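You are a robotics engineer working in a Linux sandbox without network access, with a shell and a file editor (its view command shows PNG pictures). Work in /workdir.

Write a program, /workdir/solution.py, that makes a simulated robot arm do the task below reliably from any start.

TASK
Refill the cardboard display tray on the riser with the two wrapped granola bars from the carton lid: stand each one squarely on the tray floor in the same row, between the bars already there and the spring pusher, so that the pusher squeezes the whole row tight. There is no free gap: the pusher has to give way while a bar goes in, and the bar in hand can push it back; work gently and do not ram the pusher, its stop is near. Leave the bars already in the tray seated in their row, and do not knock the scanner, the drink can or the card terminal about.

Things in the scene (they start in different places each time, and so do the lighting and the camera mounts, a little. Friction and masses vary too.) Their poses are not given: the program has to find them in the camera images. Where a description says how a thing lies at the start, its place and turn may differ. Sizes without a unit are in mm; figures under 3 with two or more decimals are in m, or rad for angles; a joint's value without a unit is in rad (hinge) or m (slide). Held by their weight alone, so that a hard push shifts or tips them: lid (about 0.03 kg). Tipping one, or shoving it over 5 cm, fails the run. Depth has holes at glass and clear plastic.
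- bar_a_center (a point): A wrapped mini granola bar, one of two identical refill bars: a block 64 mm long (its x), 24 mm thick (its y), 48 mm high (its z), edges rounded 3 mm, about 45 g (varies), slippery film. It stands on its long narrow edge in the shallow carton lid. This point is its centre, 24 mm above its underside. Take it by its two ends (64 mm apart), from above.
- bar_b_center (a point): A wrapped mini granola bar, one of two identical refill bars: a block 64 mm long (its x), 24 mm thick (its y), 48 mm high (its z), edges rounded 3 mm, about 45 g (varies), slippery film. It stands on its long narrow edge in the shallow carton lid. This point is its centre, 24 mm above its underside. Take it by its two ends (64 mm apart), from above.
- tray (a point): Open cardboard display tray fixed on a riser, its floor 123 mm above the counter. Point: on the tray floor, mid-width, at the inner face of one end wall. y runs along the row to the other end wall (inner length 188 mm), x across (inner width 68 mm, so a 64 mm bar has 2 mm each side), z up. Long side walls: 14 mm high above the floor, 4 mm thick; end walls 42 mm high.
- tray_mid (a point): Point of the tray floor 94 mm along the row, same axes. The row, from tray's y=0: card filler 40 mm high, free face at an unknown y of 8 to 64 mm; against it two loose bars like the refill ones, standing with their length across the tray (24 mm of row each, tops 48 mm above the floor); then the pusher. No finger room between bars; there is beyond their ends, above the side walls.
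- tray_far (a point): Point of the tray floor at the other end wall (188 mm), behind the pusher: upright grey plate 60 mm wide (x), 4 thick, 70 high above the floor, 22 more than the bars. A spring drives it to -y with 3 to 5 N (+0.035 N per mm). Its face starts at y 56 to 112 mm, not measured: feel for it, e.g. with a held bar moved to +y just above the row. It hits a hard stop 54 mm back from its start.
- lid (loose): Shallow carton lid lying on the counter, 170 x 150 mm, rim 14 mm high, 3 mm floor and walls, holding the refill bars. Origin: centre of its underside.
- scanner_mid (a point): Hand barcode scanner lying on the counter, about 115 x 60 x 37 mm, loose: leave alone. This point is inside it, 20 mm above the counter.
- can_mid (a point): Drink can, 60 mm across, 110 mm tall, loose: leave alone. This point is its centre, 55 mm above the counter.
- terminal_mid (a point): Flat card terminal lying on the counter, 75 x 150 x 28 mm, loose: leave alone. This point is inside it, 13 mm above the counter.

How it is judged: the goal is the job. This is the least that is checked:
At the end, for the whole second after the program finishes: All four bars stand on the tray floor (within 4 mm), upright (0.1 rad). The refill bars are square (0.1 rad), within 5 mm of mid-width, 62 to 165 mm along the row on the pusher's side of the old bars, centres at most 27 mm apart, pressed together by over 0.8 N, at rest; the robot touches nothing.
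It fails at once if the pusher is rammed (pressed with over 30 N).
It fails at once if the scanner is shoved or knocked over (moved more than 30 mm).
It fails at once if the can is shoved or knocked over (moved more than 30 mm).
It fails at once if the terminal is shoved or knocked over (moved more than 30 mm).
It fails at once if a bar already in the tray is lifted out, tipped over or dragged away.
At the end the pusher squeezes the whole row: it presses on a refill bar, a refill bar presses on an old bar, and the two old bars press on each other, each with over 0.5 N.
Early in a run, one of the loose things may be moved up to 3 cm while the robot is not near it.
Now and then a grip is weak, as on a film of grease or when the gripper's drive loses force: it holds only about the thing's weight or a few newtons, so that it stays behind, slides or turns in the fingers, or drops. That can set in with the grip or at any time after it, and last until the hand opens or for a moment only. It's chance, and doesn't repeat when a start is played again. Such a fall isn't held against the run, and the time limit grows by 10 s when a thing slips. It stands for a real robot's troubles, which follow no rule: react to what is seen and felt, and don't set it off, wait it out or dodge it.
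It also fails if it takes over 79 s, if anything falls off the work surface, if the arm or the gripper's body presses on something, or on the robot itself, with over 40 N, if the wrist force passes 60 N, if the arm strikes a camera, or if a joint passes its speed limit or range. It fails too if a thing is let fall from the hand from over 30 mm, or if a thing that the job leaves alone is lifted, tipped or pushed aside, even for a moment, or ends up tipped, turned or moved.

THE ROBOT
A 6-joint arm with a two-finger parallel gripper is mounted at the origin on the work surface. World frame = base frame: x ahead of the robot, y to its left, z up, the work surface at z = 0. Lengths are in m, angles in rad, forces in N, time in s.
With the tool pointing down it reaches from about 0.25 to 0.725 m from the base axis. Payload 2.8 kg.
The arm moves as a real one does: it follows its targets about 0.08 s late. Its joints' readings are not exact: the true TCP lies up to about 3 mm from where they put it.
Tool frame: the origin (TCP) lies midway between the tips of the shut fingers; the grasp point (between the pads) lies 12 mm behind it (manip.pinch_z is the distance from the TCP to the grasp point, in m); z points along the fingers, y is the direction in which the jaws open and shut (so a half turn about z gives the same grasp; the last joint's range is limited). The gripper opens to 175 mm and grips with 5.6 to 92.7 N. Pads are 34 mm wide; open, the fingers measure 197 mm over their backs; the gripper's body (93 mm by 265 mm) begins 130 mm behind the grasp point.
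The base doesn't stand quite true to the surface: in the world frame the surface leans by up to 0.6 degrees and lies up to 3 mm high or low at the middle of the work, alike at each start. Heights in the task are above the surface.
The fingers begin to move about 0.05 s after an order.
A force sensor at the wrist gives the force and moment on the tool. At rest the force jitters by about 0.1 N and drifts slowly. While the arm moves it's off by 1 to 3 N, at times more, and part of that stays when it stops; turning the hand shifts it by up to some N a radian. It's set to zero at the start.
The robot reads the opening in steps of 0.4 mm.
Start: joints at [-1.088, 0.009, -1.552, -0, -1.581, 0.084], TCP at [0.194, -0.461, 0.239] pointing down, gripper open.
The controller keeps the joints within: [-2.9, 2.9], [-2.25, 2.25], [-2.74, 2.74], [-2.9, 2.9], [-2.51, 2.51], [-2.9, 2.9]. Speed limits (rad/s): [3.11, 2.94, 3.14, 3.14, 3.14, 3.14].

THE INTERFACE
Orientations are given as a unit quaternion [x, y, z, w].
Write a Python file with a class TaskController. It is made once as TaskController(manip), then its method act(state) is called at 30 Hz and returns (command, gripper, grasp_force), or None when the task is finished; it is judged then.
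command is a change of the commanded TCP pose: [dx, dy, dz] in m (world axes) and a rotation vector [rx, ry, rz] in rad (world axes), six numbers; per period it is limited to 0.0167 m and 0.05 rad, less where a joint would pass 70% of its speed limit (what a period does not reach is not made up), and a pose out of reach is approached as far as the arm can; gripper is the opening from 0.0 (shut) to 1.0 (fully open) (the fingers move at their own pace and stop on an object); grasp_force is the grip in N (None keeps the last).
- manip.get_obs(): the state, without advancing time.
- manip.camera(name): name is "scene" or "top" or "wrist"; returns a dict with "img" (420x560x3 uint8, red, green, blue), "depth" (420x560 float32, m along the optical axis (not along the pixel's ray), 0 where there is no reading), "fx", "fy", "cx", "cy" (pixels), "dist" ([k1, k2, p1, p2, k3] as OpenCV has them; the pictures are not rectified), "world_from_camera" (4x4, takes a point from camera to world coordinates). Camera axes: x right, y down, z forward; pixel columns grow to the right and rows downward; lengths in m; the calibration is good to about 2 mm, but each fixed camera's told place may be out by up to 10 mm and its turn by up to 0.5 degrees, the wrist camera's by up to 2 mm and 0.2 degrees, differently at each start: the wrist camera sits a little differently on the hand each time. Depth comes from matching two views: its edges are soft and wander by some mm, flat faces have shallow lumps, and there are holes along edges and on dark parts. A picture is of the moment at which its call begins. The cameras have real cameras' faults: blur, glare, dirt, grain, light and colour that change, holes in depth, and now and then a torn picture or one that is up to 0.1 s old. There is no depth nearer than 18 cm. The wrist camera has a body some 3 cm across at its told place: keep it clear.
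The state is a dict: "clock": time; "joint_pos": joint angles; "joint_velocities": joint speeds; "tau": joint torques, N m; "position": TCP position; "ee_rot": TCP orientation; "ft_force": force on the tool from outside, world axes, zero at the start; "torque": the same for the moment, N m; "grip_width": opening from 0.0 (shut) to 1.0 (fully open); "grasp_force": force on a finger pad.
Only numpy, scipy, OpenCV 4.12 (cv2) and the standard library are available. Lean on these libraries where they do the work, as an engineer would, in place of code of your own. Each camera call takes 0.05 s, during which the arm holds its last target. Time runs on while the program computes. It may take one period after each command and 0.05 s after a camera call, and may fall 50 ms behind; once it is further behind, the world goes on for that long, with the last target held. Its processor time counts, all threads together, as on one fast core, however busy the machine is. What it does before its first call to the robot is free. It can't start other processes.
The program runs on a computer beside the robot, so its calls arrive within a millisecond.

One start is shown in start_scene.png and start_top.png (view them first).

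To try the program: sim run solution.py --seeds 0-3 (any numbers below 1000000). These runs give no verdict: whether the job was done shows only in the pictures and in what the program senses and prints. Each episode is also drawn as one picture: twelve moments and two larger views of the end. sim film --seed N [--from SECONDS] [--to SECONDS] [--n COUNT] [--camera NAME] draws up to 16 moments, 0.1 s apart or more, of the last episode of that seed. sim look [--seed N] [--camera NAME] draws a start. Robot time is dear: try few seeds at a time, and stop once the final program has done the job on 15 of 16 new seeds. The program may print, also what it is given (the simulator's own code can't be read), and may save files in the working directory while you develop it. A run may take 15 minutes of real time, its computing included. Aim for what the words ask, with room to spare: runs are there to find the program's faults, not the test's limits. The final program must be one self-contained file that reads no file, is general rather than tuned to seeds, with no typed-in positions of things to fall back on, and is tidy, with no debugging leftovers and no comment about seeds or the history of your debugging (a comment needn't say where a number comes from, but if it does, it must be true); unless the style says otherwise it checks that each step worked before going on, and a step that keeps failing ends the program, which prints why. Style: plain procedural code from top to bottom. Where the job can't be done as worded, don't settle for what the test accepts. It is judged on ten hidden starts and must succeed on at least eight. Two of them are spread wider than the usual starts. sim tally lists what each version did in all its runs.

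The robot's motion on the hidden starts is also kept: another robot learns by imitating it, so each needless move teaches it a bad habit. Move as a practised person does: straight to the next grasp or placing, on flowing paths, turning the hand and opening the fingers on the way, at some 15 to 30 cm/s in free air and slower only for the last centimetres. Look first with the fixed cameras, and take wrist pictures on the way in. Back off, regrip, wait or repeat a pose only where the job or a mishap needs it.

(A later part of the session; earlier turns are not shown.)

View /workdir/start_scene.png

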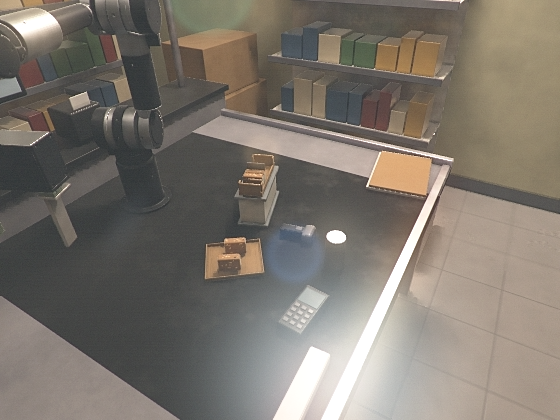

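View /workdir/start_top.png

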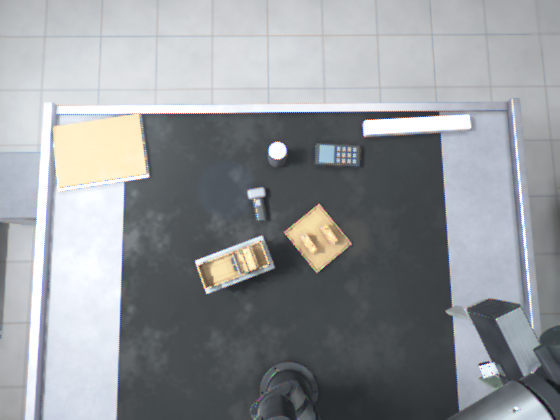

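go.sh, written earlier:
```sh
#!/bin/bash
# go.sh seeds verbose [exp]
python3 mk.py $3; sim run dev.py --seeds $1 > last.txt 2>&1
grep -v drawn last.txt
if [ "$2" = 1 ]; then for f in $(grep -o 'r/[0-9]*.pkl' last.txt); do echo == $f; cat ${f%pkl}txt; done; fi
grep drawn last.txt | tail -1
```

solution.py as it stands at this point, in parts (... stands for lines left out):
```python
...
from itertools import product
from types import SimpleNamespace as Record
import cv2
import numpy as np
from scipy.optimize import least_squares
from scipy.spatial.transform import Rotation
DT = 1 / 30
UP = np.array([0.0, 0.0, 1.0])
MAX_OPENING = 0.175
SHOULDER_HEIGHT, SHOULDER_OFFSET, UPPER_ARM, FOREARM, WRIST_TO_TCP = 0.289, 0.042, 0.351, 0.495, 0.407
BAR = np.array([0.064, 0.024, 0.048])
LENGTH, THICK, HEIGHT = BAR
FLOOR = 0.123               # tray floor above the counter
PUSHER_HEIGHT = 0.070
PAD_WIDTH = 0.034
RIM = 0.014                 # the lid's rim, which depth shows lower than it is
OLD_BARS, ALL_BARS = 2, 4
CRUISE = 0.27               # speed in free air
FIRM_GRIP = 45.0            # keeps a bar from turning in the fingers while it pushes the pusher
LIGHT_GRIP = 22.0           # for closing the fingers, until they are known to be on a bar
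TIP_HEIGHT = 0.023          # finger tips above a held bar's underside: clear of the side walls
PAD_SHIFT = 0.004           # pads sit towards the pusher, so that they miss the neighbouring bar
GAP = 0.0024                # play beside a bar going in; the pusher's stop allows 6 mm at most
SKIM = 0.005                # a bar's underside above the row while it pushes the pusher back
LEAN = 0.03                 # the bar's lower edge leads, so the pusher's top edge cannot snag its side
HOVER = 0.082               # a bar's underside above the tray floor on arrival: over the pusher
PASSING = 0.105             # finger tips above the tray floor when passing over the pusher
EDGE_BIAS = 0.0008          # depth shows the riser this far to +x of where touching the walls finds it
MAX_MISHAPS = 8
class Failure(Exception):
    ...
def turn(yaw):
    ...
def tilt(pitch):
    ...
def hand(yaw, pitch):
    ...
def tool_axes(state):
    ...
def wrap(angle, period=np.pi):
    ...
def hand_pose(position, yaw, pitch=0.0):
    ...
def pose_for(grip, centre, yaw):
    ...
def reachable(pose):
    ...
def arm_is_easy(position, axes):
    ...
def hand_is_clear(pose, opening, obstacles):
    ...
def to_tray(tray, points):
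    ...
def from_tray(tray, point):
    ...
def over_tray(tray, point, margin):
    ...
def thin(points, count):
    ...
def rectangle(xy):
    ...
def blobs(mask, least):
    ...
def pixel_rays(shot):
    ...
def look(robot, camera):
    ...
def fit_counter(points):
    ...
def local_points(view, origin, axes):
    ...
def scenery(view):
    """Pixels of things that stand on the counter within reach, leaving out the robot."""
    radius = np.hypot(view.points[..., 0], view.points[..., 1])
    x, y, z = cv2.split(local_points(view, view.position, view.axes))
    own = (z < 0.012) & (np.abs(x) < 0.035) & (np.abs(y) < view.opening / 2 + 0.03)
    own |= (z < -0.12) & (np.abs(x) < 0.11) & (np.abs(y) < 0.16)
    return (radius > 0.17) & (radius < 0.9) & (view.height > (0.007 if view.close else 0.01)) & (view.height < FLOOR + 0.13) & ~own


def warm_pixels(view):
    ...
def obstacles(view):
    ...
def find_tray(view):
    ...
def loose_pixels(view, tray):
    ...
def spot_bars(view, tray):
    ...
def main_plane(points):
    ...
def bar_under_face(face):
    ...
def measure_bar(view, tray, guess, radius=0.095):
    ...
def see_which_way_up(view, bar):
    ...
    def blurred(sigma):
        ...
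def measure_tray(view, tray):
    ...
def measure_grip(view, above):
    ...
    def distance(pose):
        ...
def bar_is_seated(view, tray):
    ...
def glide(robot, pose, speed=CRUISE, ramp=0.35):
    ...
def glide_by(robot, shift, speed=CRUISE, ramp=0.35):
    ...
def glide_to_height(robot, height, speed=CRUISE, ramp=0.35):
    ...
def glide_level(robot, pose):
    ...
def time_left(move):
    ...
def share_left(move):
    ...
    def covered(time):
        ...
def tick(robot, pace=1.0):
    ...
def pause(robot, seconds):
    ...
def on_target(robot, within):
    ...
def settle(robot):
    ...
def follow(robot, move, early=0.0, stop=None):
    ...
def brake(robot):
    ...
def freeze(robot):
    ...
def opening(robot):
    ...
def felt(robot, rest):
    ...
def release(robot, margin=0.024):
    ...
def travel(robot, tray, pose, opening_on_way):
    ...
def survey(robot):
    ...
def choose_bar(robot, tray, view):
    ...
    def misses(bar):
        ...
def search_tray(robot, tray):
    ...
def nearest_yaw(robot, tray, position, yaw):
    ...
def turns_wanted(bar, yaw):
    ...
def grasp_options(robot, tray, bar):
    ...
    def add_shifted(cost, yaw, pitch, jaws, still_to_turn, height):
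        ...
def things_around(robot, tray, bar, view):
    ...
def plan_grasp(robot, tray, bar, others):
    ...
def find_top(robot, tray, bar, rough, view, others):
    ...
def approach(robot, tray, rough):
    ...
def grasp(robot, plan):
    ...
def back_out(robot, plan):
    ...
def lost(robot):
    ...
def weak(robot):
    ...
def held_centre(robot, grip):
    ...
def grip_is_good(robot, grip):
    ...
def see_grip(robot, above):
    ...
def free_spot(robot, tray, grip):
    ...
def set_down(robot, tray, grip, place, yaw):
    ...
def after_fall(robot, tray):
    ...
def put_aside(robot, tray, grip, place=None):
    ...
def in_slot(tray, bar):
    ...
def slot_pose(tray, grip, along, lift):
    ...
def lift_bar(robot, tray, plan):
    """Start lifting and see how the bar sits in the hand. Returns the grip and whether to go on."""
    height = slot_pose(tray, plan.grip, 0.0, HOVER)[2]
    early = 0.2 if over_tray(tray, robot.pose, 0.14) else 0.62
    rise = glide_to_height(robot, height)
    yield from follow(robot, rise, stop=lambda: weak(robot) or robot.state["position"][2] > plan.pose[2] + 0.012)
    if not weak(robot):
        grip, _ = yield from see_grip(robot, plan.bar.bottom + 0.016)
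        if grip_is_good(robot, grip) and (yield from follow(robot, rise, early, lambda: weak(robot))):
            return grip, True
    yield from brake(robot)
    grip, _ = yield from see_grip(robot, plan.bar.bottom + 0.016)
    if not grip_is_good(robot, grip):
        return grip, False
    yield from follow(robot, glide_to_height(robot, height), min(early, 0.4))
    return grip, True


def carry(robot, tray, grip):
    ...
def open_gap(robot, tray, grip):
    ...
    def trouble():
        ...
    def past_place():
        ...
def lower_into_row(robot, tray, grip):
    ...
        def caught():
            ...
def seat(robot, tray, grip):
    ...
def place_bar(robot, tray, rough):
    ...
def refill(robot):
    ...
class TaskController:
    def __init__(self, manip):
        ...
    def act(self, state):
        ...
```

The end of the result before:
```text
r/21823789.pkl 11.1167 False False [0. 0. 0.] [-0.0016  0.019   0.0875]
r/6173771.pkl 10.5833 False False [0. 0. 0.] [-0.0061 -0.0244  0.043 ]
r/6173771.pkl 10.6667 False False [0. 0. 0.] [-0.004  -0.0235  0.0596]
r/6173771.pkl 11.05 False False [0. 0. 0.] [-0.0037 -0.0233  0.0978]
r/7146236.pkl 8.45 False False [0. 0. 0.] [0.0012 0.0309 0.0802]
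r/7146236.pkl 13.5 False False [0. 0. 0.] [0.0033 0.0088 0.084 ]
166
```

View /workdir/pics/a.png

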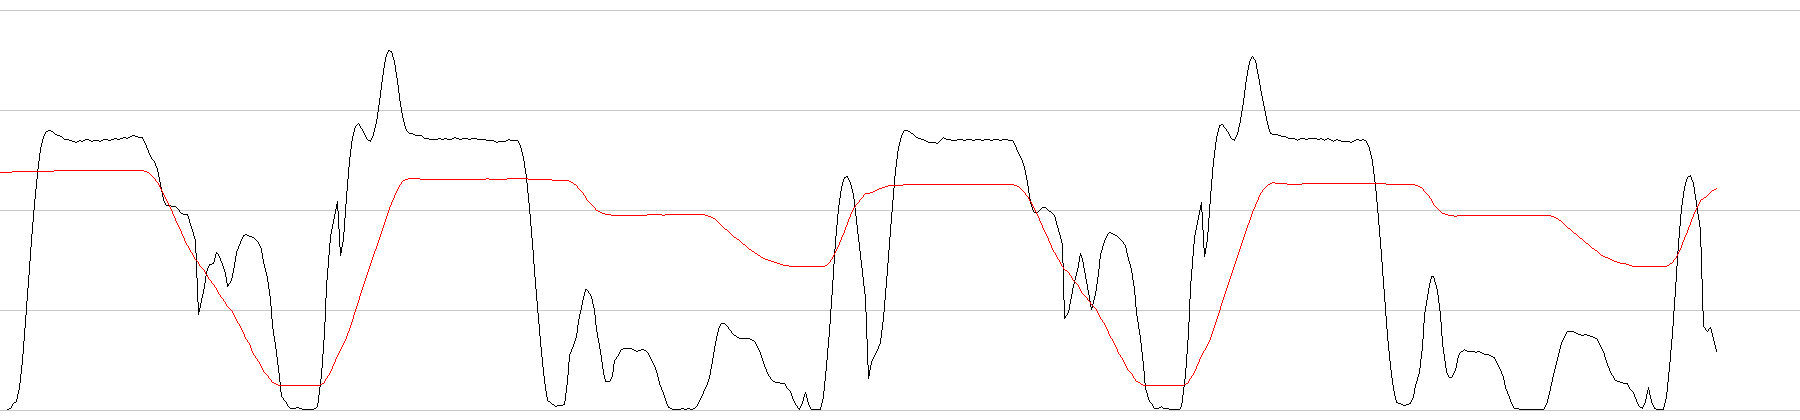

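```bash
cd /workdir; sed -i 's/    rise = glide_to_height(robot, height)$/    rise = glide_to_height(robot, height, 0.23)/' solution.py; wc -l solution.py; awk 'length>120{print FILENAME": "NR": "length}' solution.py; sed -n 1,60p solution.py; sed -n '/^# -* moving/,$p' solution.py | head -330
```

```bash
cd /workdir; sed -n '/^# -* moving/,$p' solution.py | tail -n +331
```

```text
1129 solution.py
solution.py: 202: 131
solution.py: 623: 122
solution.py: 1077: 127
"""Refill a spring-pusher display tray with two granola bars.

The top camera finds the tray and the bars roughly; the wrist camera measures them on the way in.
Each bar is taken by its ends, brought in just above the row, used to push the pusher back,
and lowered into the gap that opens. A bar that slips is set down or found again, and taken anew.

Tray frame: x across, y along the row towards the pusher, z up; the origin is on the tray floor
at mid-width, where the first old bar meets the filler. Tool frame: the camera is on the +x side.
A hand pose is [x, y, z, yaw, pitch]. Steps that move the robot are generators of commands.
"""
from itertools import product
from types import SimpleNamespace as Record

import cv2
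import numpy as np
from scipy.optimize import least_squares
from scipy.spatial.transform import Rotation

DT = 1 / 30
UP = np.array([0.0, 0.0, 1.0])
MAX_OPENING = 0.175
SHOULDER_HEIGHT, SHOULDER_OFFSET, UPPER_ARM, FOREARM, WRIST_TO_TCP = 0.289, 0.042, 0.351, 0.495, 0.407

BAR = np.array([0.064, 0.024, 0.048])
LENGTH, THICK, HEIGHT = BAR
FLOOR = 0.123               # tray floor above the counter
PUSHER_HEIGHT = 0.070
PAD_WIDTH = 0.034
RIM = 0.014                 # the lid's rim, which depth shows lower than it is
OLD_BARS, ALL_BARS = 2, 4

CRUISE = 0.27               # speed in free air
FIRM_GRIP = 45.0            # keeps a bar from turning in the fingers while it pushes the pusher
LIGHT_GRIP = 22.0           # for closing the fingers, until they are known to be on a bar
TIP_HEIGHT = 0.023          # finger tips above a held bar's underside: clear of the side walls
PAD_SHIFT = 0.004           # pads sit towards the pusher, so that they miss the neighbouring bar
GAP = 0.0024                # play beside a bar going in; the pusher's stop allows 6 mm at most
SKIM = 0.005                # a bar's underside above the row while it pushes the pusher back
LEAN = 0.03                 # the bar's lower edge leads, so the pusher's top edge cannot snag its side
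HOVER = 0.082               # a bar's underside above the tray floor on arrival: over the pusher
PASSING = 0.105             # finger tips above the tray floor when passing over the pusher
EDGE_BIAS = 0.0008          # depth shows the riser this far to +x of where touching the walls finds it
MAX_MISHAPS = 8


class Failure(Exception):
    """The job is given up; the message says why."""


# ---------------------------------------------------------------- geometry

def turn(yaw):
    cos, sin = np.cos(yaw), np.sin(yaw)
    return np.array([[cos, -sin, 0], [sin, cos, 0], [0, 0, 1]])


def tilt(pitch):
    cos, sin = np.cos(pitch), np.sin(pitch)
    return np.array([[cos, 0, sin], [0, 1, 0], [-sin, 0, cos]])

# ---------------------------------------------------------------- moving

def glide(robot, pose, speed=CRUISE, ramp=0.35):
    """Start a smooth move to `pose`. Moves add up, so one begun before the last ends blends into it."""
    change = pose - robot.goal
    cruise = max(np.linalg.norm(change[:3]) / speed, abs(change[3]) / 1.0, abs(change[4]) / 0.85, 1e-3)
    ramp = min(ramp, max(np.sqrt(cruise * ramp), 0.1))
    move = Record(change=change, cruise=max(cruise, ramp), ramp=ramp, time=0.0)
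    robot.goal = pose.copy()
    robot.moves.append(move)
    return move


def glide_by(robot, shift, speed=CRUISE, ramp=0.35):
    return glide(robot, robot.goal + np.r_[shift, 0, 0], speed, ramp)


def glide_to_height(robot, height, speed=CRUISE, ramp=0.35):
    return glide_by(robot, (height - robot.goal[2]) * UP, speed, ramp)


def glide_level(robot, pose):
    return glide(robot, np.r_[pose[:2], robot.goal[2], pose[3:]])


def time_left(move):
    return move.cruise + move.ramp - move.time


def share_left(move):
    """Part of a move still to go; its speed rises and falls as half a cosine wave."""
    def covered(time):
        time = max(time, 0.0)
        if time > move.ramp:
            return time - move.ramp / 2
        return (time - move.ramp / np.pi * np.sin(np.pi * time / move.ramp)) / 2
    return 1 - (covered(move.time) - covered(move.time - move.cruise)) / move.cruise


def tick(robot, pace=1.0):
    """Send one period's command."""
    if np.abs(robot.state["joint_velocities"]).max() > 1.5:
        pace *= 0.5     # near its speed limits the controller would leave motion out
    for move in robot.moves:
        move.time += DT * pace
    robot.moves = [move for move in robot.moves if time_left(move) > 0]
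    robot.pose = robot.goal - sum(share_left(move) * move.change for move in robot.moves)

    # The joints come to rest a millimetre or so off their targets; trim that out where it matters.
    if robot.fine:
        robot.trim[:2] = np.clip(robot.trim + 0.12 * (robot.pose[:3] - robot.state["position"]), -0.002, 0.002)[:2]
    else:
        robot.trim *= 0.9

    shift = robot.pose[:3] + robot.trim - robot.position
    spin = Rotation.from_matrix(hand(*robot.pose[3:]) @ robot.axes.T).as_rotvec()
    shift *= min(1.0, 0.0165 / (np.linalg.norm(shift) + 1e-9))
    spin *= min(1.0, 0.048 / (np.linalg.norm(spin) + 1e-9))
    robot.position += shift
    robot.axes = Rotation.from_rotvec(spin).as_matrix() @ robot.axes
    yield np.r_[shift, spin], robot.opening / MAX_OPENING, robot.force


def pause(robot, seconds):
    for _ in range(round(seconds / DT)):
        yield from tick(robot)


def on_target(robot, within):
    return (np.linalg.norm(robot.state["position"] - robot.goal[:3]) < within
            and np.abs(tool_axes(robot.state) - hand(*robot.goal[3:])).max() < 0.02)


def settle(robot):
    """Come to rest in free air, and make up any motion that the controller left out on the way."""
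    while robot.moves:
        yield from tick(robot)
    yield from pause(robot, 0.2)
    if not on_target(robot, 0.002):
        robot.position, robot.axes = robot.state["position"].copy(), tool_axes(robot.state)
        yield from pause(robot, 0.4)


def follow(robot, move, early=0.0, stop=None):
    """Go on until `early` seconds before the move ends (after, if negative); False if `stop()` cuts in."""
    for _ in range(int(np.ceil((time_left(move) - early) / DT))):
        yield from tick(robot)
        if stop is not None and stop():
            return False
    return True


def brake(robot):
    """Slow down to a stop along the present path."""
    for pace in np.linspace(0.85, 0.1, 6):
        yield from tick(robot, pace)
    robot.goal, robot.moves = robot.pose.copy(), []


def freeze(robot):
    """Stop at once where the hand is, as after a touch."""
    robot.goal, robot.moves = np.r_[robot.state["position"], robot.pose[3:]], []


def opening(robot):
    return robot.state["grip_width"] * MAX_OPENING


def felt(robot, rest):
    return robot.state["ft_force"] - rest


def release(robot, margin=0.024):
    """Open the fingers until they are off the bar."""
    robot.opening, robot.force = robot.held + margin, LIGHT_GRIP
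    for _ in range(15):
        yield from tick(robot)
        if opening(robot) > robot.held + 0.008:
            break


def travel(robot, tray, pose, opening_on_way):
    """Bring the hand over `pose`; returns the last part of the way there, a descent to its height."""
    passing = tray.origin[2] + PASSING
    line = np.linspace(robot.goal[:3], pose[:3], 30)
    safe = max(passing if any(over_tray(tray, point, 0.07) for point in line) else 0.0, pose[2] + 0.02)
    if np.linalg.norm(line[-1, :2] - line[0, :2]) > 0.05:
        safe = max(safe, 0.15)
    if robot.goal[2] < safe - 0.001:
        yield from follow(robot, glide_to_height(robot, safe), 0.3)
    robot.opening = opening_on_way
    across = glide_level(robot, pose)
    while time_left(across) > 0.45 or (time_left(across) > 0 and over_tray(tray, robot.pose, 0.07)):
        yield from tick(robot)
    return across


# ---------------------------------------------------------------- steps of the job

def survey(robot):
    """Find the tray and the bars with the top camera."""
    for _ in range(6):
        view = look(robot, "top")
        tray = find_tray(view)
        if tray is not None:
            return tray, view
        yield from tick(robot)
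    raise Failure("the tray is not seen")


def choose_bar(robot, tray, view):
    """The loose bar to take next: a standing one first, then the nearest."""
    def misses(bar):
        return sum(np.linalg.norm(bar.centre[:2] - place[:2]) < 0.03 for place in robot.misses)

    for attempt, camera in enumerate(["top", "top", "wrist", "top", "top", "scene"]):
        bars = [bar for bar in spot_bars(view or look(robot, camera), tray) if misses(bar) < 2]
        if bars:
            return min(bars, key=lambda bar: (misses(bar), not bar.standing, np.linalg.norm(bar.centre - robot.pose[:3])))
        view = None
        if attempt == 2:
            # The arm may hide it: swing it aside.
            yield from follow(robot, glide_to_height(robot, 0.26), 0.3)
            aside = np.arctan2(robot.goal[1], robot.goal[0]) + (0.9 if robot.goal[1] < -0.25 else -0.9)
            yield from follow(robot, glide(robot, hand_pose(turn(aside) @ [0.4, 0, 0.26], aside + 0.8)))
        yield from tick(robot)
    count = tray.count
    bar = yield from search_tray(robot, tray)
    if bar is None and tray.count == count:
        raise Failure("no loose bar is seen")
    return bar


def search_tray(robot, tray):
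    """Look down on the whole tray for a bar that is not in its place. Returns it, or None."""
    robot.opening = 0.12
    yield from follow(robot, glide_to_height(robot, tray.origin[2] + 0.14), 0.2)
    glide_level(robot, hand_pose(from_tray(tray, [0, (tray.count + 2) * THICK, 0]), tray.yaw))
    yield from settle(robot)
    for _ in range(2):
        view = look(robot, "wrist")
        if not tray.measured:
            measure_tray(view, tray)
        if bar_is_seated(view, tray):
            tray.count += 1
            return None
        bar = measure_bar(view, tray, from_tray(tray, [0, tray.middle, HEIGHT]), 0.14)
        if bar is not None:
            return bar
        yield from pause(robot, 0.1)
    return None


def nearest_yaw(robot, tray, position, yaw):
    """Of the two ways round for the jaws, the hand pose that takes the least turning."""
    poses = [hand_pose(position, yaw + half) for half in (0.0, np.pi)]
    end = hand_pose(tray.origin, tray.yaw)[3]
    return min(poses, key=lambda pose: abs(pose[3] - robot.goal[3]) + abs(pose[3] - end) + 10 * (not reachable(pose)))


def turns_wanted(bar, yaw):
    """Turns about the jaws' axis that bring a bar nearer to upright, each with its height after the turn."""
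    x, _, z = hand(yaw, 0.0).T @ (bar.axes[:, 2] if bar.up is None else bar.up)
    lean = np.arctan2(-x, -z)
    if bar.up is None:
        return [(wrap(lean), HEIGHT), (wrap(lean) - np.pi * np.sign(wrap(lean) + 1e-9), HEIGHT)]
    if abs(lean) > 2.2:     # upside down: lay it flat first
        return [(wrap(lean + quarter, 2 * np.pi), THICK) for quarter in (np.pi / 2, -np.pi / 2)]
    return [(lean, HEIGHT)]


def grasp_options(robot, tray, bar):
    """Ways to grip a bar: a cost, a hand pose and how the bar will then lie in the hand.

    Best is by its ends, in line with it, ready for the row. A bar that is not upright is gripped with
    the hand leaning, so that leaning it the other way turns the bar. Failing that, any grip will do
    that gets it to a free place.
    """
    useful = 1 if abs(bar.axes[2, 0]) > 0.7 else 0
    lowest = max(bar.bottom + 0.004, tray.origin[2] + 0.018 if over_tray(tray, bar.centre, 0.0) else 0.0)
    options = []

    def add_shifted(cost, yaw, pitch, jaws, still_to_turn, height):
        for aside, raised in ((0, 0), (0.01, 0), (-0.01, 0), (0, 0.008), (0.012, 0.008), (-0.012, 0.008), (0, 0.014)):
            position = bar.centre + hand(yaw, pitch) @ [aside, 0, 0.006]
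            position[2] = max(position[2], lowest + PAD_WIDTH / 2 * abs(np.sin(pitch))) + raised
            if position[2] < bar.top - 0.007:
                options.append((cost + 60 * abs(aside) + 120 * raised, hand_pose(position, yaw, pitch),
                                Record(ready=False, jaws=jaws, pitch=still_to_turn, height=height / 2)))

    for jaws in np.flatnonzero(np.abs(bar.axes[2]) < 0.65):
        first = nearest_yaw(robot, tray, bar.centre, np.arctan2(*bar.axes[1::-1, jaws]))[3]
        for cost, yaw in ((0.0, first), (0.5, first + np.pi)):
            for lean, height in turns_wanted(bar, yaw) if jaws == useful else []:
                if jaws == 0 and abs(lean) < 0.5:
                    position = bar.centre - hand(yaw, lean) @ [PAD_SHIFT, 0, TIP_HEIGHT - HEIGHT / 2]
                    position[2] = max(position[2], lowest)
                    options.append((cost, hand_pose(position, yaw, round(lean, 3)),
                                    Record(ready=True, jaws=jaws, pitch=0.0, height=HEIGHT / 2)))
                for pitch in (0.0, -0.3, 0.3, -0.5, 0.5, -0.7, 0.7):
                    if abs(lean - pitch) < 1.3:
                        add_shifted(cost + 3 + abs(pitch) + 4 * max(abs(lean - pitch) - 1.08, 0), yaw, pitch,
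                                    jaws, lean - pitch, height)
            for pitch in (0.0, -0.4, 0.4, -0.7, 0.7):
                add_shifted(cost + 7 + abs(pitch), yaw, pitch, jaws, -pitch, bar.top - bar.bottom)
    return sorted(options, key=lambda option: option[0])


def things_around(robot, tray, bar, view):
    """Obstacle points near a bar, without the bar itself."""
    others = obstacles(view)
    others = others[(np.abs((others - bar.centre) @ bar.axes) > BAR / 2 + 0.007).any(axis=1)]
    if over_tray(tray, bar.centre, 0.0):
        return others
    return np.vstack([others, robot.things[robot.things[:, 2] > FLOOR]])


def plan_grasp(robot, tray, bar, others):
    """The cheapest grasp that the arm reaches without touching anything else, or None."""
    for _, pose, grip in grasp_options(robot, tray, bar):
        standoff = pose - np.r_[0.05 * hand(*pose[3:])[:, 2], 0, 0]
        way_in = [pose, *np.linspace(standoff, np.r_[standoff[:2], robot.goal[2], pose[3:]], 3)]
        for width in BAR[grip.jaws] + np.array([0.026, 0.014]):
            if all(hand_is_clear(step, width, others) for step in way_in) and all(map(reachable, way_in[::3])):
                grip.centre = hand(*pose[3:]).T @ (bar.centre - pose[:3])
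                grip.up = None if bar.up is None else hand(*pose[3:]).T @ bar.up
                return Record(pose=pose, standoff=standoff, grip=grip, opening=width, bar=bar)
    return None


def find_top(robot, tray, bar, rough, view, others):
    """Which way the top of a bar points that may have tumbled; None if that cannot be told."""
    up = see_which_way_up(view, bar)
    if up is not None:
        return up
    if rough.up is not None and abs(rough.up @ bar.axes[:, 2]) > 0.7:
        return bar.axes[:, 2] * np.sign(rough.up @ bar.axes[:, 2])
    if abs(bar.axes[2, 2]) > 0.6:
        return None
    # It lies on its side: lean the camera over to see one of its narrow faces.
    first = nearest_yaw(robot, tray, bar.centre, bar.yaw)[3]
    for yaw, height in product((first, first + np.pi), (bar.centre[2] + 0.06, robot.goal[2])):
        along = hand(yaw, -0.5)[:, 2]
        pose = hand_pose(bar.centre + along * (height - bar.centre[2]) / along[2], yaw, -0.5)
        way_in = np.linspace(pose, np.r_[pose[:2], robot.goal[2], pose[3:]], 3)
        if all(reachable(step) and hand_is_clear(step, robot.opening, others) for step in way_in):
            yield from follow(robot, glide_level(robot, pose), 0.3)
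            glide(robot, pose)
            yield from settle(robot)
            return see_which_way_up(look(robot, "wrist"), bar)
    return None


def approach(robot, tray, rough):
    """Come down over a roughly known bar, measure it on the way and plan the grasp."""
    height = max(rough.top + 0.07, tray.origin[2] + PASSING if over_tray(tray, rough.centre, 0.1) else 0.12)
    pose = nearest_yaw(robot, tray, np.r_[rough.centre[:2], height], rough.yaw)
    if robot.mishaps:
        # It may lie among other things: see them from where the fingers cast no shadow in the depth.
        pose[:3] -= 0.04 * hand(*pose[3:])[:, 0]
    across = yield from travel(robot, tray, pose, 0.12)
    down = glide_to_height(robot, height, 0.2)
    yield from follow(robot, across)
    yield from follow(robot, down, 0.3)
    for attempt in range(3):
        view = look(robot, "wrist")
        bar = measure_bar(view, tray, rough.centre)
        if bar is not None:
            others = things_around(robot, tray, bar, view)
            yield from tick(robot)
            if robot.mishaps:
                bar.up = yield from find_top(robot, tray, bar, rough, view, others)
            return plan_grasp(robot, tray, bar, others)
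        if attempt == 0:
            # Bring the place out from between the fingers, to the camera's side.
            glide_by(robot, -0.035 * view.axes[:, 0] + 0.015 * UP)
        yield from settle(robot)
    return None


def grasp(robot, plan):
    """Move in along the fingers and close them. Returns whether they hold the bar firmly."""
    robot.opening, robot.force, robot.held = plan.opening, LIGHT_GRIP, BAR[plan.grip.jaws]
    line_up = glide_level(robot, plan.standoff)
    if plan.grip.ready and plan.pose[4] == 0.0 and plan.bar.top < FLOOR:
        yield from follow(robot, line_up, 0.4)
        speed = 0.1 if robot.mishaps else 0.17
    else:
        yield from follow(robot, line_up, 0.2)
        glide(robot, plan.standoff, 0.2)
```

```text
        yield from settle(robot)
        speed = 0.05
    rest = robot.state["ft_force"]
    if not (yield from follow(robot, glide(robot, plan.pose, speed), 0.02, lambda: felt(robot, rest)[2] > 10)):
        freeze(robot)
        return False
    robot.opening = robot.held - 0.02
    for _ in range(20):
        yield from tick(robot)
        if lost(robot) or not weak(robot):
            break
    if abs(opening(robot) - robot.held) < 0.005:
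        robot.force = FIRM_GRIP
    yield from pause(robot, 0.07)
    return abs(opening(robot) - robot.held) < 0.005 and not weak(robot)


def back_out(robot, plan):
    """Open and draw the fingers back the way they came."""
    yield from release(robot, plan.opening - robot.held)
    yield from follow(robot, glide_by(robot, -0.04 * hand(*plan.pose[3:])[:, 2]), 0.25)


def lost(robot):
    return opening(robot) < robot.held - 0.008


def weak(robot):
    return robot.state["grasp_force"] < 0.5 * LIGHT_GRIP or lost(robot)


def held_centre(robot, grip):
    return robot.goal[:3] + hand(*robot.goal[3:]) @ grip.centre


def grip_is_good(robot, grip):
    """Whether the bar sits in the hand well enough to go into the row."""
    if grip is None or weak(robot):
        return False
    return abs(grip.pitch) < 0.07 and 0.0 < grip.centre[0] < 0.009 and 0.017 < HEIGHT / 2 + grip.centre[2] < 0.030


def see_grip(robot, above):
    """Measure the bar in the hand, with a second picture if need be. Returns the grip and the view."""
    for _ in range(2):
        view = look(robot, "wrist")
        grip = measure_grip(view, above)
        if grip_is_good(robot, grip) or weak(robot):
            break
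        yield from tick(robot)
    return grip, view


def free_spot(robot, tray, grip):
    """The nearest bare place on the counter where the hand can set the bar down; with the jaws' yaw."""
    things = np.vstack([robot.things, obstacles(look(robot, "top"))])
    things = things[np.linalg.norm(things - robot.pose[:3], axis=1) > 0.05]
    counter = look(robot, "wrist").counter
    places = [turn(bearing) @ [radius, 0, 0]
              for bearing in np.arange(-1.0, 0.8, 0.1) for radius in (0.33, 0.39, 0.45, 0.51)]
    for place in sorted(places, key=lambda place: np.linalg.norm(place[:2] - robot.pose[:2])):
        crowded = np.count_nonzero(np.linalg.norm(things[:, :2] - place[:2], axis=1) < 0.095) > 4
        if crowded or over_tray(tray, place, 0.13):
            continue
        place[2] = counter @ [place[0], place[1], 1]
        # The hand leans most easily with its jaws in line with the arm, now or at the next grasp.
        yaws = np.arctan2(place[1], place[0]) + np.array([0, 0.4, -0.4, np.pi, np.pi - 0.4, np.pi + 0.4])
        yaws += np.pi / 2 * (robot.held == HEIGHT)
        poses = [pose_for(grip, place + grip.height * UP, yaw) for yaw in yaws]
        for pose in sorted(poses, key=lambda pose: abs(pose[3] - robot.goal[3])):
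            if reachable(pose) and hand_is_clear(pose, robot.held + 0.024, things):
                return place, pose[3]
        yield from tick(robot)
    raise Failure("there is no free place to set the bar down")


def set_down(robot, tray, grip, place, yaw):
    """Put the held bar on `place`, feeling for the touch, and let go. Returns its rough pose, if known."""
    pose = pose_for(grip, place + grip.height * UP, yaw)
    pose[2] = max(pose[2], place[2] + PAD_WIDTH / 2 * abs(np.sin(pose[4])) + 0.007)
    if np.linalg.norm(pose[:2] - robot.goal[:2]) > 0.07:
        over = np.r_[pose[:2], pose[2] + 0.03, pose[3], 0.0]
        yield from follow(robot, (yield from travel(robot, tray, over, robot.opening)), 0.2)
    elif over_tray(tray, place, 0.0):
        yield from follow(robot, glide_level(robot, pose), 0.1)
    glide(robot, pose + [0, 0, 0.005, 0, 0], 0.15)
    yield from settle(robot)
    if lost(robot):
        return (yield from after_fall(robot, tray))
    rest, robot.force = robot.state["ft_force"], 8.0
    if not (yield from follow(robot, glide_by(robot, -0.009 * UP, 0.012), stop=lambda: felt(robot, rest)[2] > 2.0)):
        freeze(robot)
    yield from release(robot)
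    yield from follow(robot, glide_by(robot, -0.05 * hand(*pose[3:])[:, 2]), 0.2)
    return Record(centre=place + grip.height * UP, top=place[2] + 2 * grip.height,
                  yaw=yaw if robot.held == LENGTH else yaw + np.pi / 2,
                  up=None if grip.up is None else hand(*pose[3:]) @ grip.up)


def after_fall(robot, tray):
    """Let a fallen bar come to rest. Returns it if it is found on the tray."""
    robot.opening = LENGTH + 0.024
    if over_tray(tray, robot.pose, 0.05):
        return (yield from search_tray(robot, tray))
    yield from follow(robot, glide_to_height(robot, max(robot.goal[2], 0.15)))
    yield from pause(robot, 0.4)
    return None


def put_aside(robot, tray, grip, place=None):
    """Stand a badly held bar down for a fresh grip: on the row, on `place`, or on a free spot."""
    if grip is None or lost(robot):
        return (yield from after_fall(robot, tray))
    grip.pitch = np.clip(grip.pitch, -1.25, 1.25)
    inset = 0.014 if abs(grip.pitch) < 0.3 and grip.height > THICK - 0.001 else THICK + 0.002
    along = np.clip(to_tray(tray, held_centre(robot, grip))[1], inset, tray.count * THICK - inset)
    row = from_tray(tray, [0, along, HEIGHT])
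    if over_tray(tray, robot.pose, 0.0) and robot.held == LENGTH and reachable(pose_for(grip, row, tray.yaw)):
        place, yaw = row, tray.yaw
    elif place is not None and abs(grip.pitch) < 0.6:
        yaw = robot.goal[3]
    else:
        place, yaw = yield from free_spot(robot, tray, grip)
    return (yield from set_down(robot, tray, grip, place, yaw))


def in_slot(tray, bar):
    """Whether a bar stands part of the way down between the row and the pusher."""
    x, y, z = to_tray(tray, bar.centre)
    return abs(x) < 0.01 and abs(y - (tray.count + 0.5) * THICK) < 0.012 and z < 1.5 * HEIGHT - 0.002


def slot_pose(tray, grip, along, lift):
    """Hand pose for the bar `along` past its place in the row and `lift` above the tray floor."""
    centre = from_tray(tray, [0, (tray.count + 0.5) * THICK + along, HEIGHT / 2 + lift])
    return pose_for(Record(centre=grip.centre, pitch=grip.pitch + LEAN), centre, tray.yaw)


def lift_bar(robot, tray, plan):
    """Start lifting and see how the bar sits in the hand. Returns the grip and whether to go on."""
    height = slot_pose(tray, plan.grip, 0.0, HOVER)[2]
    early = 0.2 if over_tray(tray, robot.pose, 0.14) else 0.62
    rise = glide_to_height(robot, height, 0.23)
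    yield from follow(robot, rise, stop=lambda: weak(robot) or robot.state["position"][2] > plan.pose[2] + 0.012)
    if not weak(robot):
        grip, _ = yield from see_grip(robot, plan.bar.bottom + 0.016)
        if grip_is_good(robot, grip) and (yield from follow(robot, rise, early, lambda: weak(robot))):
            return grip, True
    yield from brake(robot)
    grip, _ = yield from see_grip(robot, plan.bar.bottom + 0.016)
    if not grip_is_good(robot, grip):
        return grip, False
    yield from follow(robot, glide_to_height(robot, height), min(early, 0.4))
    return grip, True


def carry(robot, tray, grip):
    """Take the bar to above the row, in front of the pusher, and measure both there. Returns the grip."""
    hover = slot_pose(tray, grip, -THICK - (0.006 if tray.measured else 0.012), HOVER)
    if not (yield from follow(robot, glide(robot, hover), -0.06, lambda: lost(robot))):
        yield from brake(robot)
        return None
    if not on_target(robot, 0.004):
        yield from settle(robot)
        if not on_target(robot, 0.004):
            raise Failure("the hand cannot reach the row")
    for _ in range(4):
        grip, view = yield from see_grip(robot, tray.origin[2] + PUSHER_HEIGHT - 0.004)
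        if measure_tray(view, tray) or tray.measured or grip is None:
            return grip
        yield from follow(robot, glide_by(robot, 0.012 * turn(tray.yaw)[:, 1]), -0.1)
    raise Failure("the row is not seen in the tray")


def open_gap(robot, tray, grip):
    """Dip in front of the pusher and push it back with the bar. Returns the grip and whether the gap is open."""
    rest = robot.state["ft_force"]

    def trouble():
        return np.linalg.norm(felt(robot, rest)) > 13 or weak(robot)

    def past_place():
        return (robot.goal[:3] - slot_pose(tray, grip, 0.0, 0.0)[:3]) @ turn(tray.yaw)[:, 1]

    # Line up above the pusher's top, going back only if the bar is not clear of its face.
    front = slot_pose(tray, grip, min(past_place(), -THICK - 0.005), HEIGHT + SKIM)
    line_up = glide_level(robot, front)
    if np.linalg.norm(line_up.change[:2]) > 0.003:
        yield from follow(robot, line_up, 0.18)
    free = yield from follow(robot, glide(robot, front, 0.12, 0.25), 0.2, trouble)
    if free:
        push = glide(robot, slot_pose(tray, grip, GAP, HEIGHT + SKIM), 0.055, 0.3)
        free = yield from follow(robot, push, -0.06, trouble)
    if not free:
        freeze(robot)
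        yield from pause(robot, 0.1)
    seen, view = yield from see_grip(robot, tray.origin[2] + HEIGHT + 0.004)
    if grip_is_good(robot, seen):
        grip = seen
        measure_tray(view, tray)
        pusher_felt = min(np.array([robot.state["ft_force"], felt(robot, rest)]) @ turn(tray.yaw)[:, 1]) < -1.5
        if pusher_felt and abs(past_place() - GAP) < 0.004:
            return grip, True
    if seen is not None and not lost(robot):
        # Let the pusher come forward again before leaving it.
        angle = robot.goal[4] + seen.pitch
        reach = to_tray(tray, held_centre(robot, seen))[1] + np.abs([np.cos(angle), np.sin(angle)]) @ BAR[1:] / 2
        back = min(tray.count * THICK - 0.002 - reach, 0.0) * turn(tray.yaw)[:, 1]
        yield from follow(robot, glide_by(robot, back, 0.06))
        seen, _ = yield from see_grip(robot, tray.origin[2] + HEIGHT + 0.004)
    return seen, False


def lower_into_row(robot, tray, grip):
    """Lower the bar along the pusher to the floor; if it catches on an edge, ease it off and go on."""
    axes = turn(tray.yaw)
    nudge = np.zeros(5)
    for _ in range(4):
        yield from follow(robot, glide_level(robot, slot_pose(tray, grip, GAP, 0.0) + nudge), 0.12)
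        rest = robot.state["ft_force"]

        def caught():
            return felt(robot, rest)[2] > 7 or weak(robot)

        down = slot_pose(tray, grip, GAP, 0.008) + nudge
        down[2] = min(down[2], robot.goal[2])
        if (yield from follow(robot, glide(robot, down, 0.065, 0.3), 0.22, caught)):
            last = glide(robot, slot_pose(tray, grip, GAP - 0.0005, 0.0008) + nudge, 0.03, 0.2)
            if (yield from follow(robot, last, -0.03, caught)):
                return
        freeze(robot)
        lift = robot.goal[2] - slot_pose(tray, grip, 0.0, 0.0)[2]
        if lift < 0.004 or weak(robot):
            return
        if lift > 0.03:
            nudge += np.r_[0.0007 * axes[:, 1], 0, -0.01]
        else:
            nudge += np.r_[0.0012 * np.sign(felt(robot, rest) @ axes[:, 0]) * axes[:, 0], 0, 0]
        yield from follow(robot, glide_by(robot, 0.003 * UP, 0.03))


def seat(robot, tray, grip):
    """Lower the bar, let go, and look on the way up. Returns whether it is seated."""
    robot.fine = True
    robot.trim[2] = np.clip(robot.pose[2] - robot.state["position"][2], -0.003, 0.003)
    yield from lower_into_row(robot, tray, grip)
    robot.fine = False
    yield from release(robot)
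    yield from follow(robot, glide_to_height(robot, tray.origin[2] + PASSING, 0.22, 0.3), 0.2)
    if not bar_is_seated(look(robot, "wrist"), tray):
        return False
    tray.count += 1
    return True


def place_bar(robot, tray, rough):
    """One try at taking a bar and seating it.

    Returns what went wrong (None if nothing did) and where that bar is now (None if not known).
    """
    plan = yield from approach(robot, tray, rough)
    if plan is None:
        robot.misses.append(rough.centre)
        return "no bar that can be gripped is seen there", None
    bar, grip = plan.bar, plan.grip

    if not (yield from grasp(robot, plan)):
        yield from back_out(robot, plan)
        return "the fingers did not get a firm hold", bar

    if in_slot(tray, bar) and grip.jaws == 0:
        yield from follow(robot, glide(robot, slot_pose(tray, grip, GAP, bar.bottom - tray.origin[2]), 0.03), -0.1)
    elif not grip.ready:
        above = tray.origin[2] + PASSING if over_tray(tray, bar.centre, 0.1) else robot.goal[2] + 0.04
        yield from follow(robot, glide_to_height(robot, above, 0.15))
        return "the bar has to be set down for a better grip", (yield from put_aside(robot, tray, grip))
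    else:
        grip, going_on = yield from lift_bar(robot, tray, plan)
        if not going_on and (grip is None or lost(robot)):
            yield from back_out(robot, plan)
            return "the bar stayed behind", bar
        if not going_on:
            return "the grip gave way on lifting", (yield from put_aside(robot, tray, grip, np.r_[bar.centre[:2], bar.bottom]))

        grip = yield from carry(robot, tray, grip)
        if not grip_is_good(robot, grip):
            return "the grip gave way on the way to the tray", (yield from put_aside(robot, tray, grip))

        grip, gap_is_open = yield from open_gap(robot, tray, grip)
        if not gap_is_open:
            return "the pusher was not pushed back", (yield from put_aside(robot, tray, grip))

    if not (yield from seat(robot, tray, grip)):
        return "the bar is not seen seated", (yield from search_tray(robot, tray))
    return None, None


def refill(robot):
    """The whole job."""
    tray, view = yield from survey(robot)
    robot.things = obstacles(view)
    rough = None
    while tray.count < ALL_BARS:
        if robot.mishaps > MAX_MISHAPS:
            raise Failure(f"{robot.mishaps} tries have failed")
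        rough = rough or (yield from choose_bar(robot, tray, view))
        view = None
        if rough is None:
            continue
        trouble, rough = yield from place_bar(robot, tray, rough)
        if trouble:
            print(f"{robot.state['clock']:.1f} s: {trouble}")
            robot.mishaps += 1
    yield from pause(robot, 0.2)
    print("Both bars are seated in the row.")


class TaskController:
    def __init__(self, manip):
        state = manip.get_obs()
        axes = tool_axes(state)
        pose = hand_pose(state["position"], np.arctan2(-axes[1, 1], -axes[0, 1]))
        self.robot = Record(manip=manip, state=state, rays={}, things=None, misses=[],
                            position=state["position"].copy(), axes=axes, trim=np.zeros(3), fine=False,
                            pose=pose, goal=pose.copy(), moves=[],
                            opening=MAX_OPENING, force=LIGHT_GRIP, held=LENGTH, mishaps=0)
        self.job = refill(self.robot)

    def act(self, state):
        self.robot.state = state
        try:
            return next(self.job, None)
        except Failure as reason:
            print(f"Giving up: {reason}.")
            return None
```

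```bash
cd /workdir; python3 - <<'E'
s=open('solution.py').read()
def rep(a,b):
    global s
    assert s.count(a)==1,(s.count(a),a)
    s=s.replace(a,b)
rep('''"""Bring the hand over `pose`; returns the last part of the way there, a descent to its height."""''',
    '''"""Go across to above `pose` at a safe height. Returns the move once the hand may start down."""''')
rep('''"""Find the tray and the bars with the top camera."""''','''"""Find the tray with the top camera. Returns it and the picture."""''')
rep('''            return min(bars, key=lambda bar: (misses(bar), not bar.standing, np.linalg.norm(bar.centre - robot.pose[:3])))''',
'''            bars.sort(key=lambda bar: np.linalg.norm(bar.centre - robot.pose[:3]))
            return min(bars, key=lambda bar: (misses(bar), not bar.standing))''')
rep('''            return "the grip gave way on lifting", (yield from put_aside(robot, tray, grip, np.r_[bar.centre[:2], bar.bottom]))''',
'''            place = np.r_[bar.centre[:2], bar.bottom]
            return "the grip gave way on lifting", (yield from put_aside(robot, tray, grip, place))''')
rep('''    return (radius > 0.17) & (radius < 0.9) & (view.height > (0.007 if view.close else 0.01)) & (view.height < FLOOR + 0.13) & ~own''',
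'''    raised = (view.height > (0.007 if view.close else 0.01)) & (view.height < FLOOR + 0.13)
    return (radius > 0.17) & (radius < 0.9) & raised & ~own''')
rep('''    if not free:
        freeze(robot)
        yield from pause(robot, 0.1)
''','''    at_stop = not free and not weak(robot)
    if not free:
        freeze(robot)
        yield from pause(robot, 0.1)
''')
rep('''        if pusher_felt and abs(past_place() - GAP) < 0.004:
''','''        if pusher_felt and abs(past_place() - GAP) < 0.004:
            if at_stop:     # the row ends sooner than it looked
                tray.origin = from_tray(tray, [0, min(past_place() - 0.002 - GAP, 0.0), 0])
''')
rep("    at_stop = not free and not weak(robot)\n","    at_stop = felt(robot, rest) @ turn(tray.yaw)[:, 1] < -11\n")
open('solution.py','w').write(s)
E
grep ^def solution.py | cut -d'(' -f1 | sort | uniq -d; awk 'length>120' solution.py
cat > e1.py <<'E'
_pb=place_bar;_first=[1]
def place_bar(robot,tray,rough):
    if not _first: return (yield from _pb(robot,tray,rough))
    _first.clear()
    plan=yield from approach(robot,tray,rough);b=plan.bar
    pose=nearest_yaw(robot,tray,b.centre+[0,0,.002],b.yaw+np.pi/2);pose[4]=-.5
    grip=Record(ready=False,jaws=1,pitch=-1.07,height=.032,centre=hand(*pose[3:]).T@(b.centre-pose[:3]),up=None)
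    yield from grasp(robot,Record(pose=pose,standoff=pose-np.r_[.05*hand(*pose[3:])[:,2],0,0],grip=grip,opening=.042,bar=b))
    yield from follow(robot,glide_by(robot,.06*UP));yield from put_aside(robot,tray,grip)
    yield from follow(robot,glide(robot,hand_pose(np.r_[robot.goal[:2],.22],robot.goal[3])))
    return 'STAGED on end',None
E
./go.sh 24 0 e1.py; f=$(grep -o 'r/[0-9]*.pkl' last.txt); grep -E "spot_bars|measure_bar|which|plan_" ${f%pkl}txt | cut -c1-200
(cat e_drop.py; echo "FAULTS=[('open_gap',1.05,.25,'slack')]") > e1.py; ./go.sh 12 0 e1.py
(cat e_drop.py; echo "FAULTS=[('carry',1.1,.3,'slack')]") > e1.py; ./go.sh 10 0 e1.py;(cat e_drop.py; echo "FAULTS=[('carry',.5,.3,'slack')]") > e1.py; ./go.sh 25 0 e1.py
```

```text
seed 24: ran (51.33 s)
  peaks (forces smoothed over 0.04 s; joint_speed as a share of its limit): {'wrist_N': 14.34, 'joint_speed': 0.63}
  printed:
    r/4301361.pkl
    12.2 s: STAGED on end
    38.5 s: the bar has to be set down for a better grip
    Both bars are seated in the row.
1 run
seed 24 drawn, picture: /workdir/pics/film_52_24.png
0.00 spot_bars ['{centre=[ 0.4559 -0.2385  0.0295] top=0.0535 yaw=1.7354 standing=1.0}', '{centre=[ 0.3752 -0.2434  0.0269] top=0.0509 yaw=2.5992 standing=1.0}']  7ms
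1.68 measure_bar {centre=[ 0.3862 -0.254   0.0233] top=0.0473 bottom=-0.0007 yaw=2.7921}  8ms
1.77 plan_grasp {pose=[ 0.3876 -0.2502  0.0223 -0.3495  0.    ] grip={ready=1.0 jaws=0.0 pitch=0.0 centre=[ 0.004  0.    -0.001]} opening=0.09}  2ms
12.23 spot_bars ['{centre=[ 0.4579 -0.2425  0.0255] top=0.0495 yaw=1.6023 standing=1.0}']  7ms
13.58 measure_bar {centre=[ 0.4636 -0.2494  0.0231] top=0.0471 bottom=-0.0009 yaw=1.6011}  12ms
13.67 see_which_way_up [0. 0. 1.]  1ms
13.67 plan_grasp {pose=[ 0.4596 -0.2495  0.0221  1.6011 -0.    ] grip={ready=1.0 jaws=0.0 pitch=0.0 centre=[ 0.004 -0.    -0.001] up=[ 0.  0. -1.]} opening=0.09}  4ms
21.88 spot_bars []  7ms
22.02 spot_bars []  8ms
22.10 spot_bars []  7ms
24.22 spot_bars []  7ms
24.30 spot_bars []  8ms
24.38 spot_bars ['{centre=[ 0.2762 -0.3488  0.0372] top=0.0612 yaw=0.2951 standing=0.0}']  12ms
25.80 measure_bar None  8ms
26.92 measure_bar {centre=[ 0.2809 -0.3522  0.0292] top=0.0612 bottom=-0.0028 yaw=1.8674}  8ms
27.00 see_which_way_up None  0ms
29.80 see_which_way_up [-0.9563 -0.2923 -0.    ]  4ms
29.80 plan_grasp {pose=[ 0.2836 -0.3514  0.0239 -1.2742 -0.5   ] grip={ready=0.0 jaws=1.0 pitch=-1.0708 centre=[-0.    -0.    -0.006] up=[ 0.8776 -0.     -0.4794]} opening=0.05}  7ms
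41.28 measure_bar {centre=[ 0.2808 -0.3489  0.0208] top=0.0448 bottom=-0.0032 yaw=0.2872}  11ms
41.37 see_which_way_up [0. 0. 1.]  0ms
41.37 plan_grasp {pose=[ 0.2797 -0.3451  0.0198  0.2872 -0.    ] grip={ready=1.0 jaws=0.0 pitch=0.0 centre=[ 0.004 -0.    -0.001] up=[ 0.  0. -1.]} opening=0.09}  7ms
seed 12: ran (40.18 s)
  peaks (forces smoothed over 0.04 s; joint_speed as a share of its limit): {'wrist_N': 5.47, 'joint_speed': 0.38}
  printed:
    r/12035147.pkl
    FAULT ('open_gap', 1.05, 0.25, 'slack')
    8.9 s: the pusher was not pushed back
    20.3 s: the bar has to be set down for a better grip
    Both bars are seated in the row.
1 run
seed 12 drawn, picture: /workdir/pics/film_53_12.png
seed 10: ran (71.87 s)
  peaks (forces smoothed over 0.04 s; joint_speed as a share of its limit): {'wrist_N': 10.66, 'joint_speed': 0.59}
  printed:
    r/15273551.pkl
    FAULT ('carry', 1.1, 0.3, 'slack')
    7.2 s: the grip gave way on the way to the tray
    17.5 s: the bar has to be set down for a better grip
    28.2 s: the bar has to be set down for a better grip
    39.0 s: the bar has to be set down for a better grip
    48.7 s: the bar has to be set down for a better grip
    Both bars are seated in the row.
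1 run
seed 10 drawn, picture: /workdir/pics/film_54_10.png
seed 25: ran (67.2 s)
  peaks (forces smoothed over 0.04 s; joint_speed as a share of its limit): {'wrist_N': 33.46, 'joint_speed': 0.63}
  printed:
    r/6236786.pkl
    FAULT ('carry', 0.5, 0.3, 'slack')
    6.7 s: the grip gave way on the way to the tray
    13.0 s: the grip gave way on lifting
    33.9 s: the bar has to be set down for a better grip
    45.4 s: the bar has to be set down for a better grip
    55.0 s: the bar has to be set down for a better grip
    Both bars are seated in the row.
1 run
seed 25 drawn, picture: /workdir/pics/film_55_25.png
```

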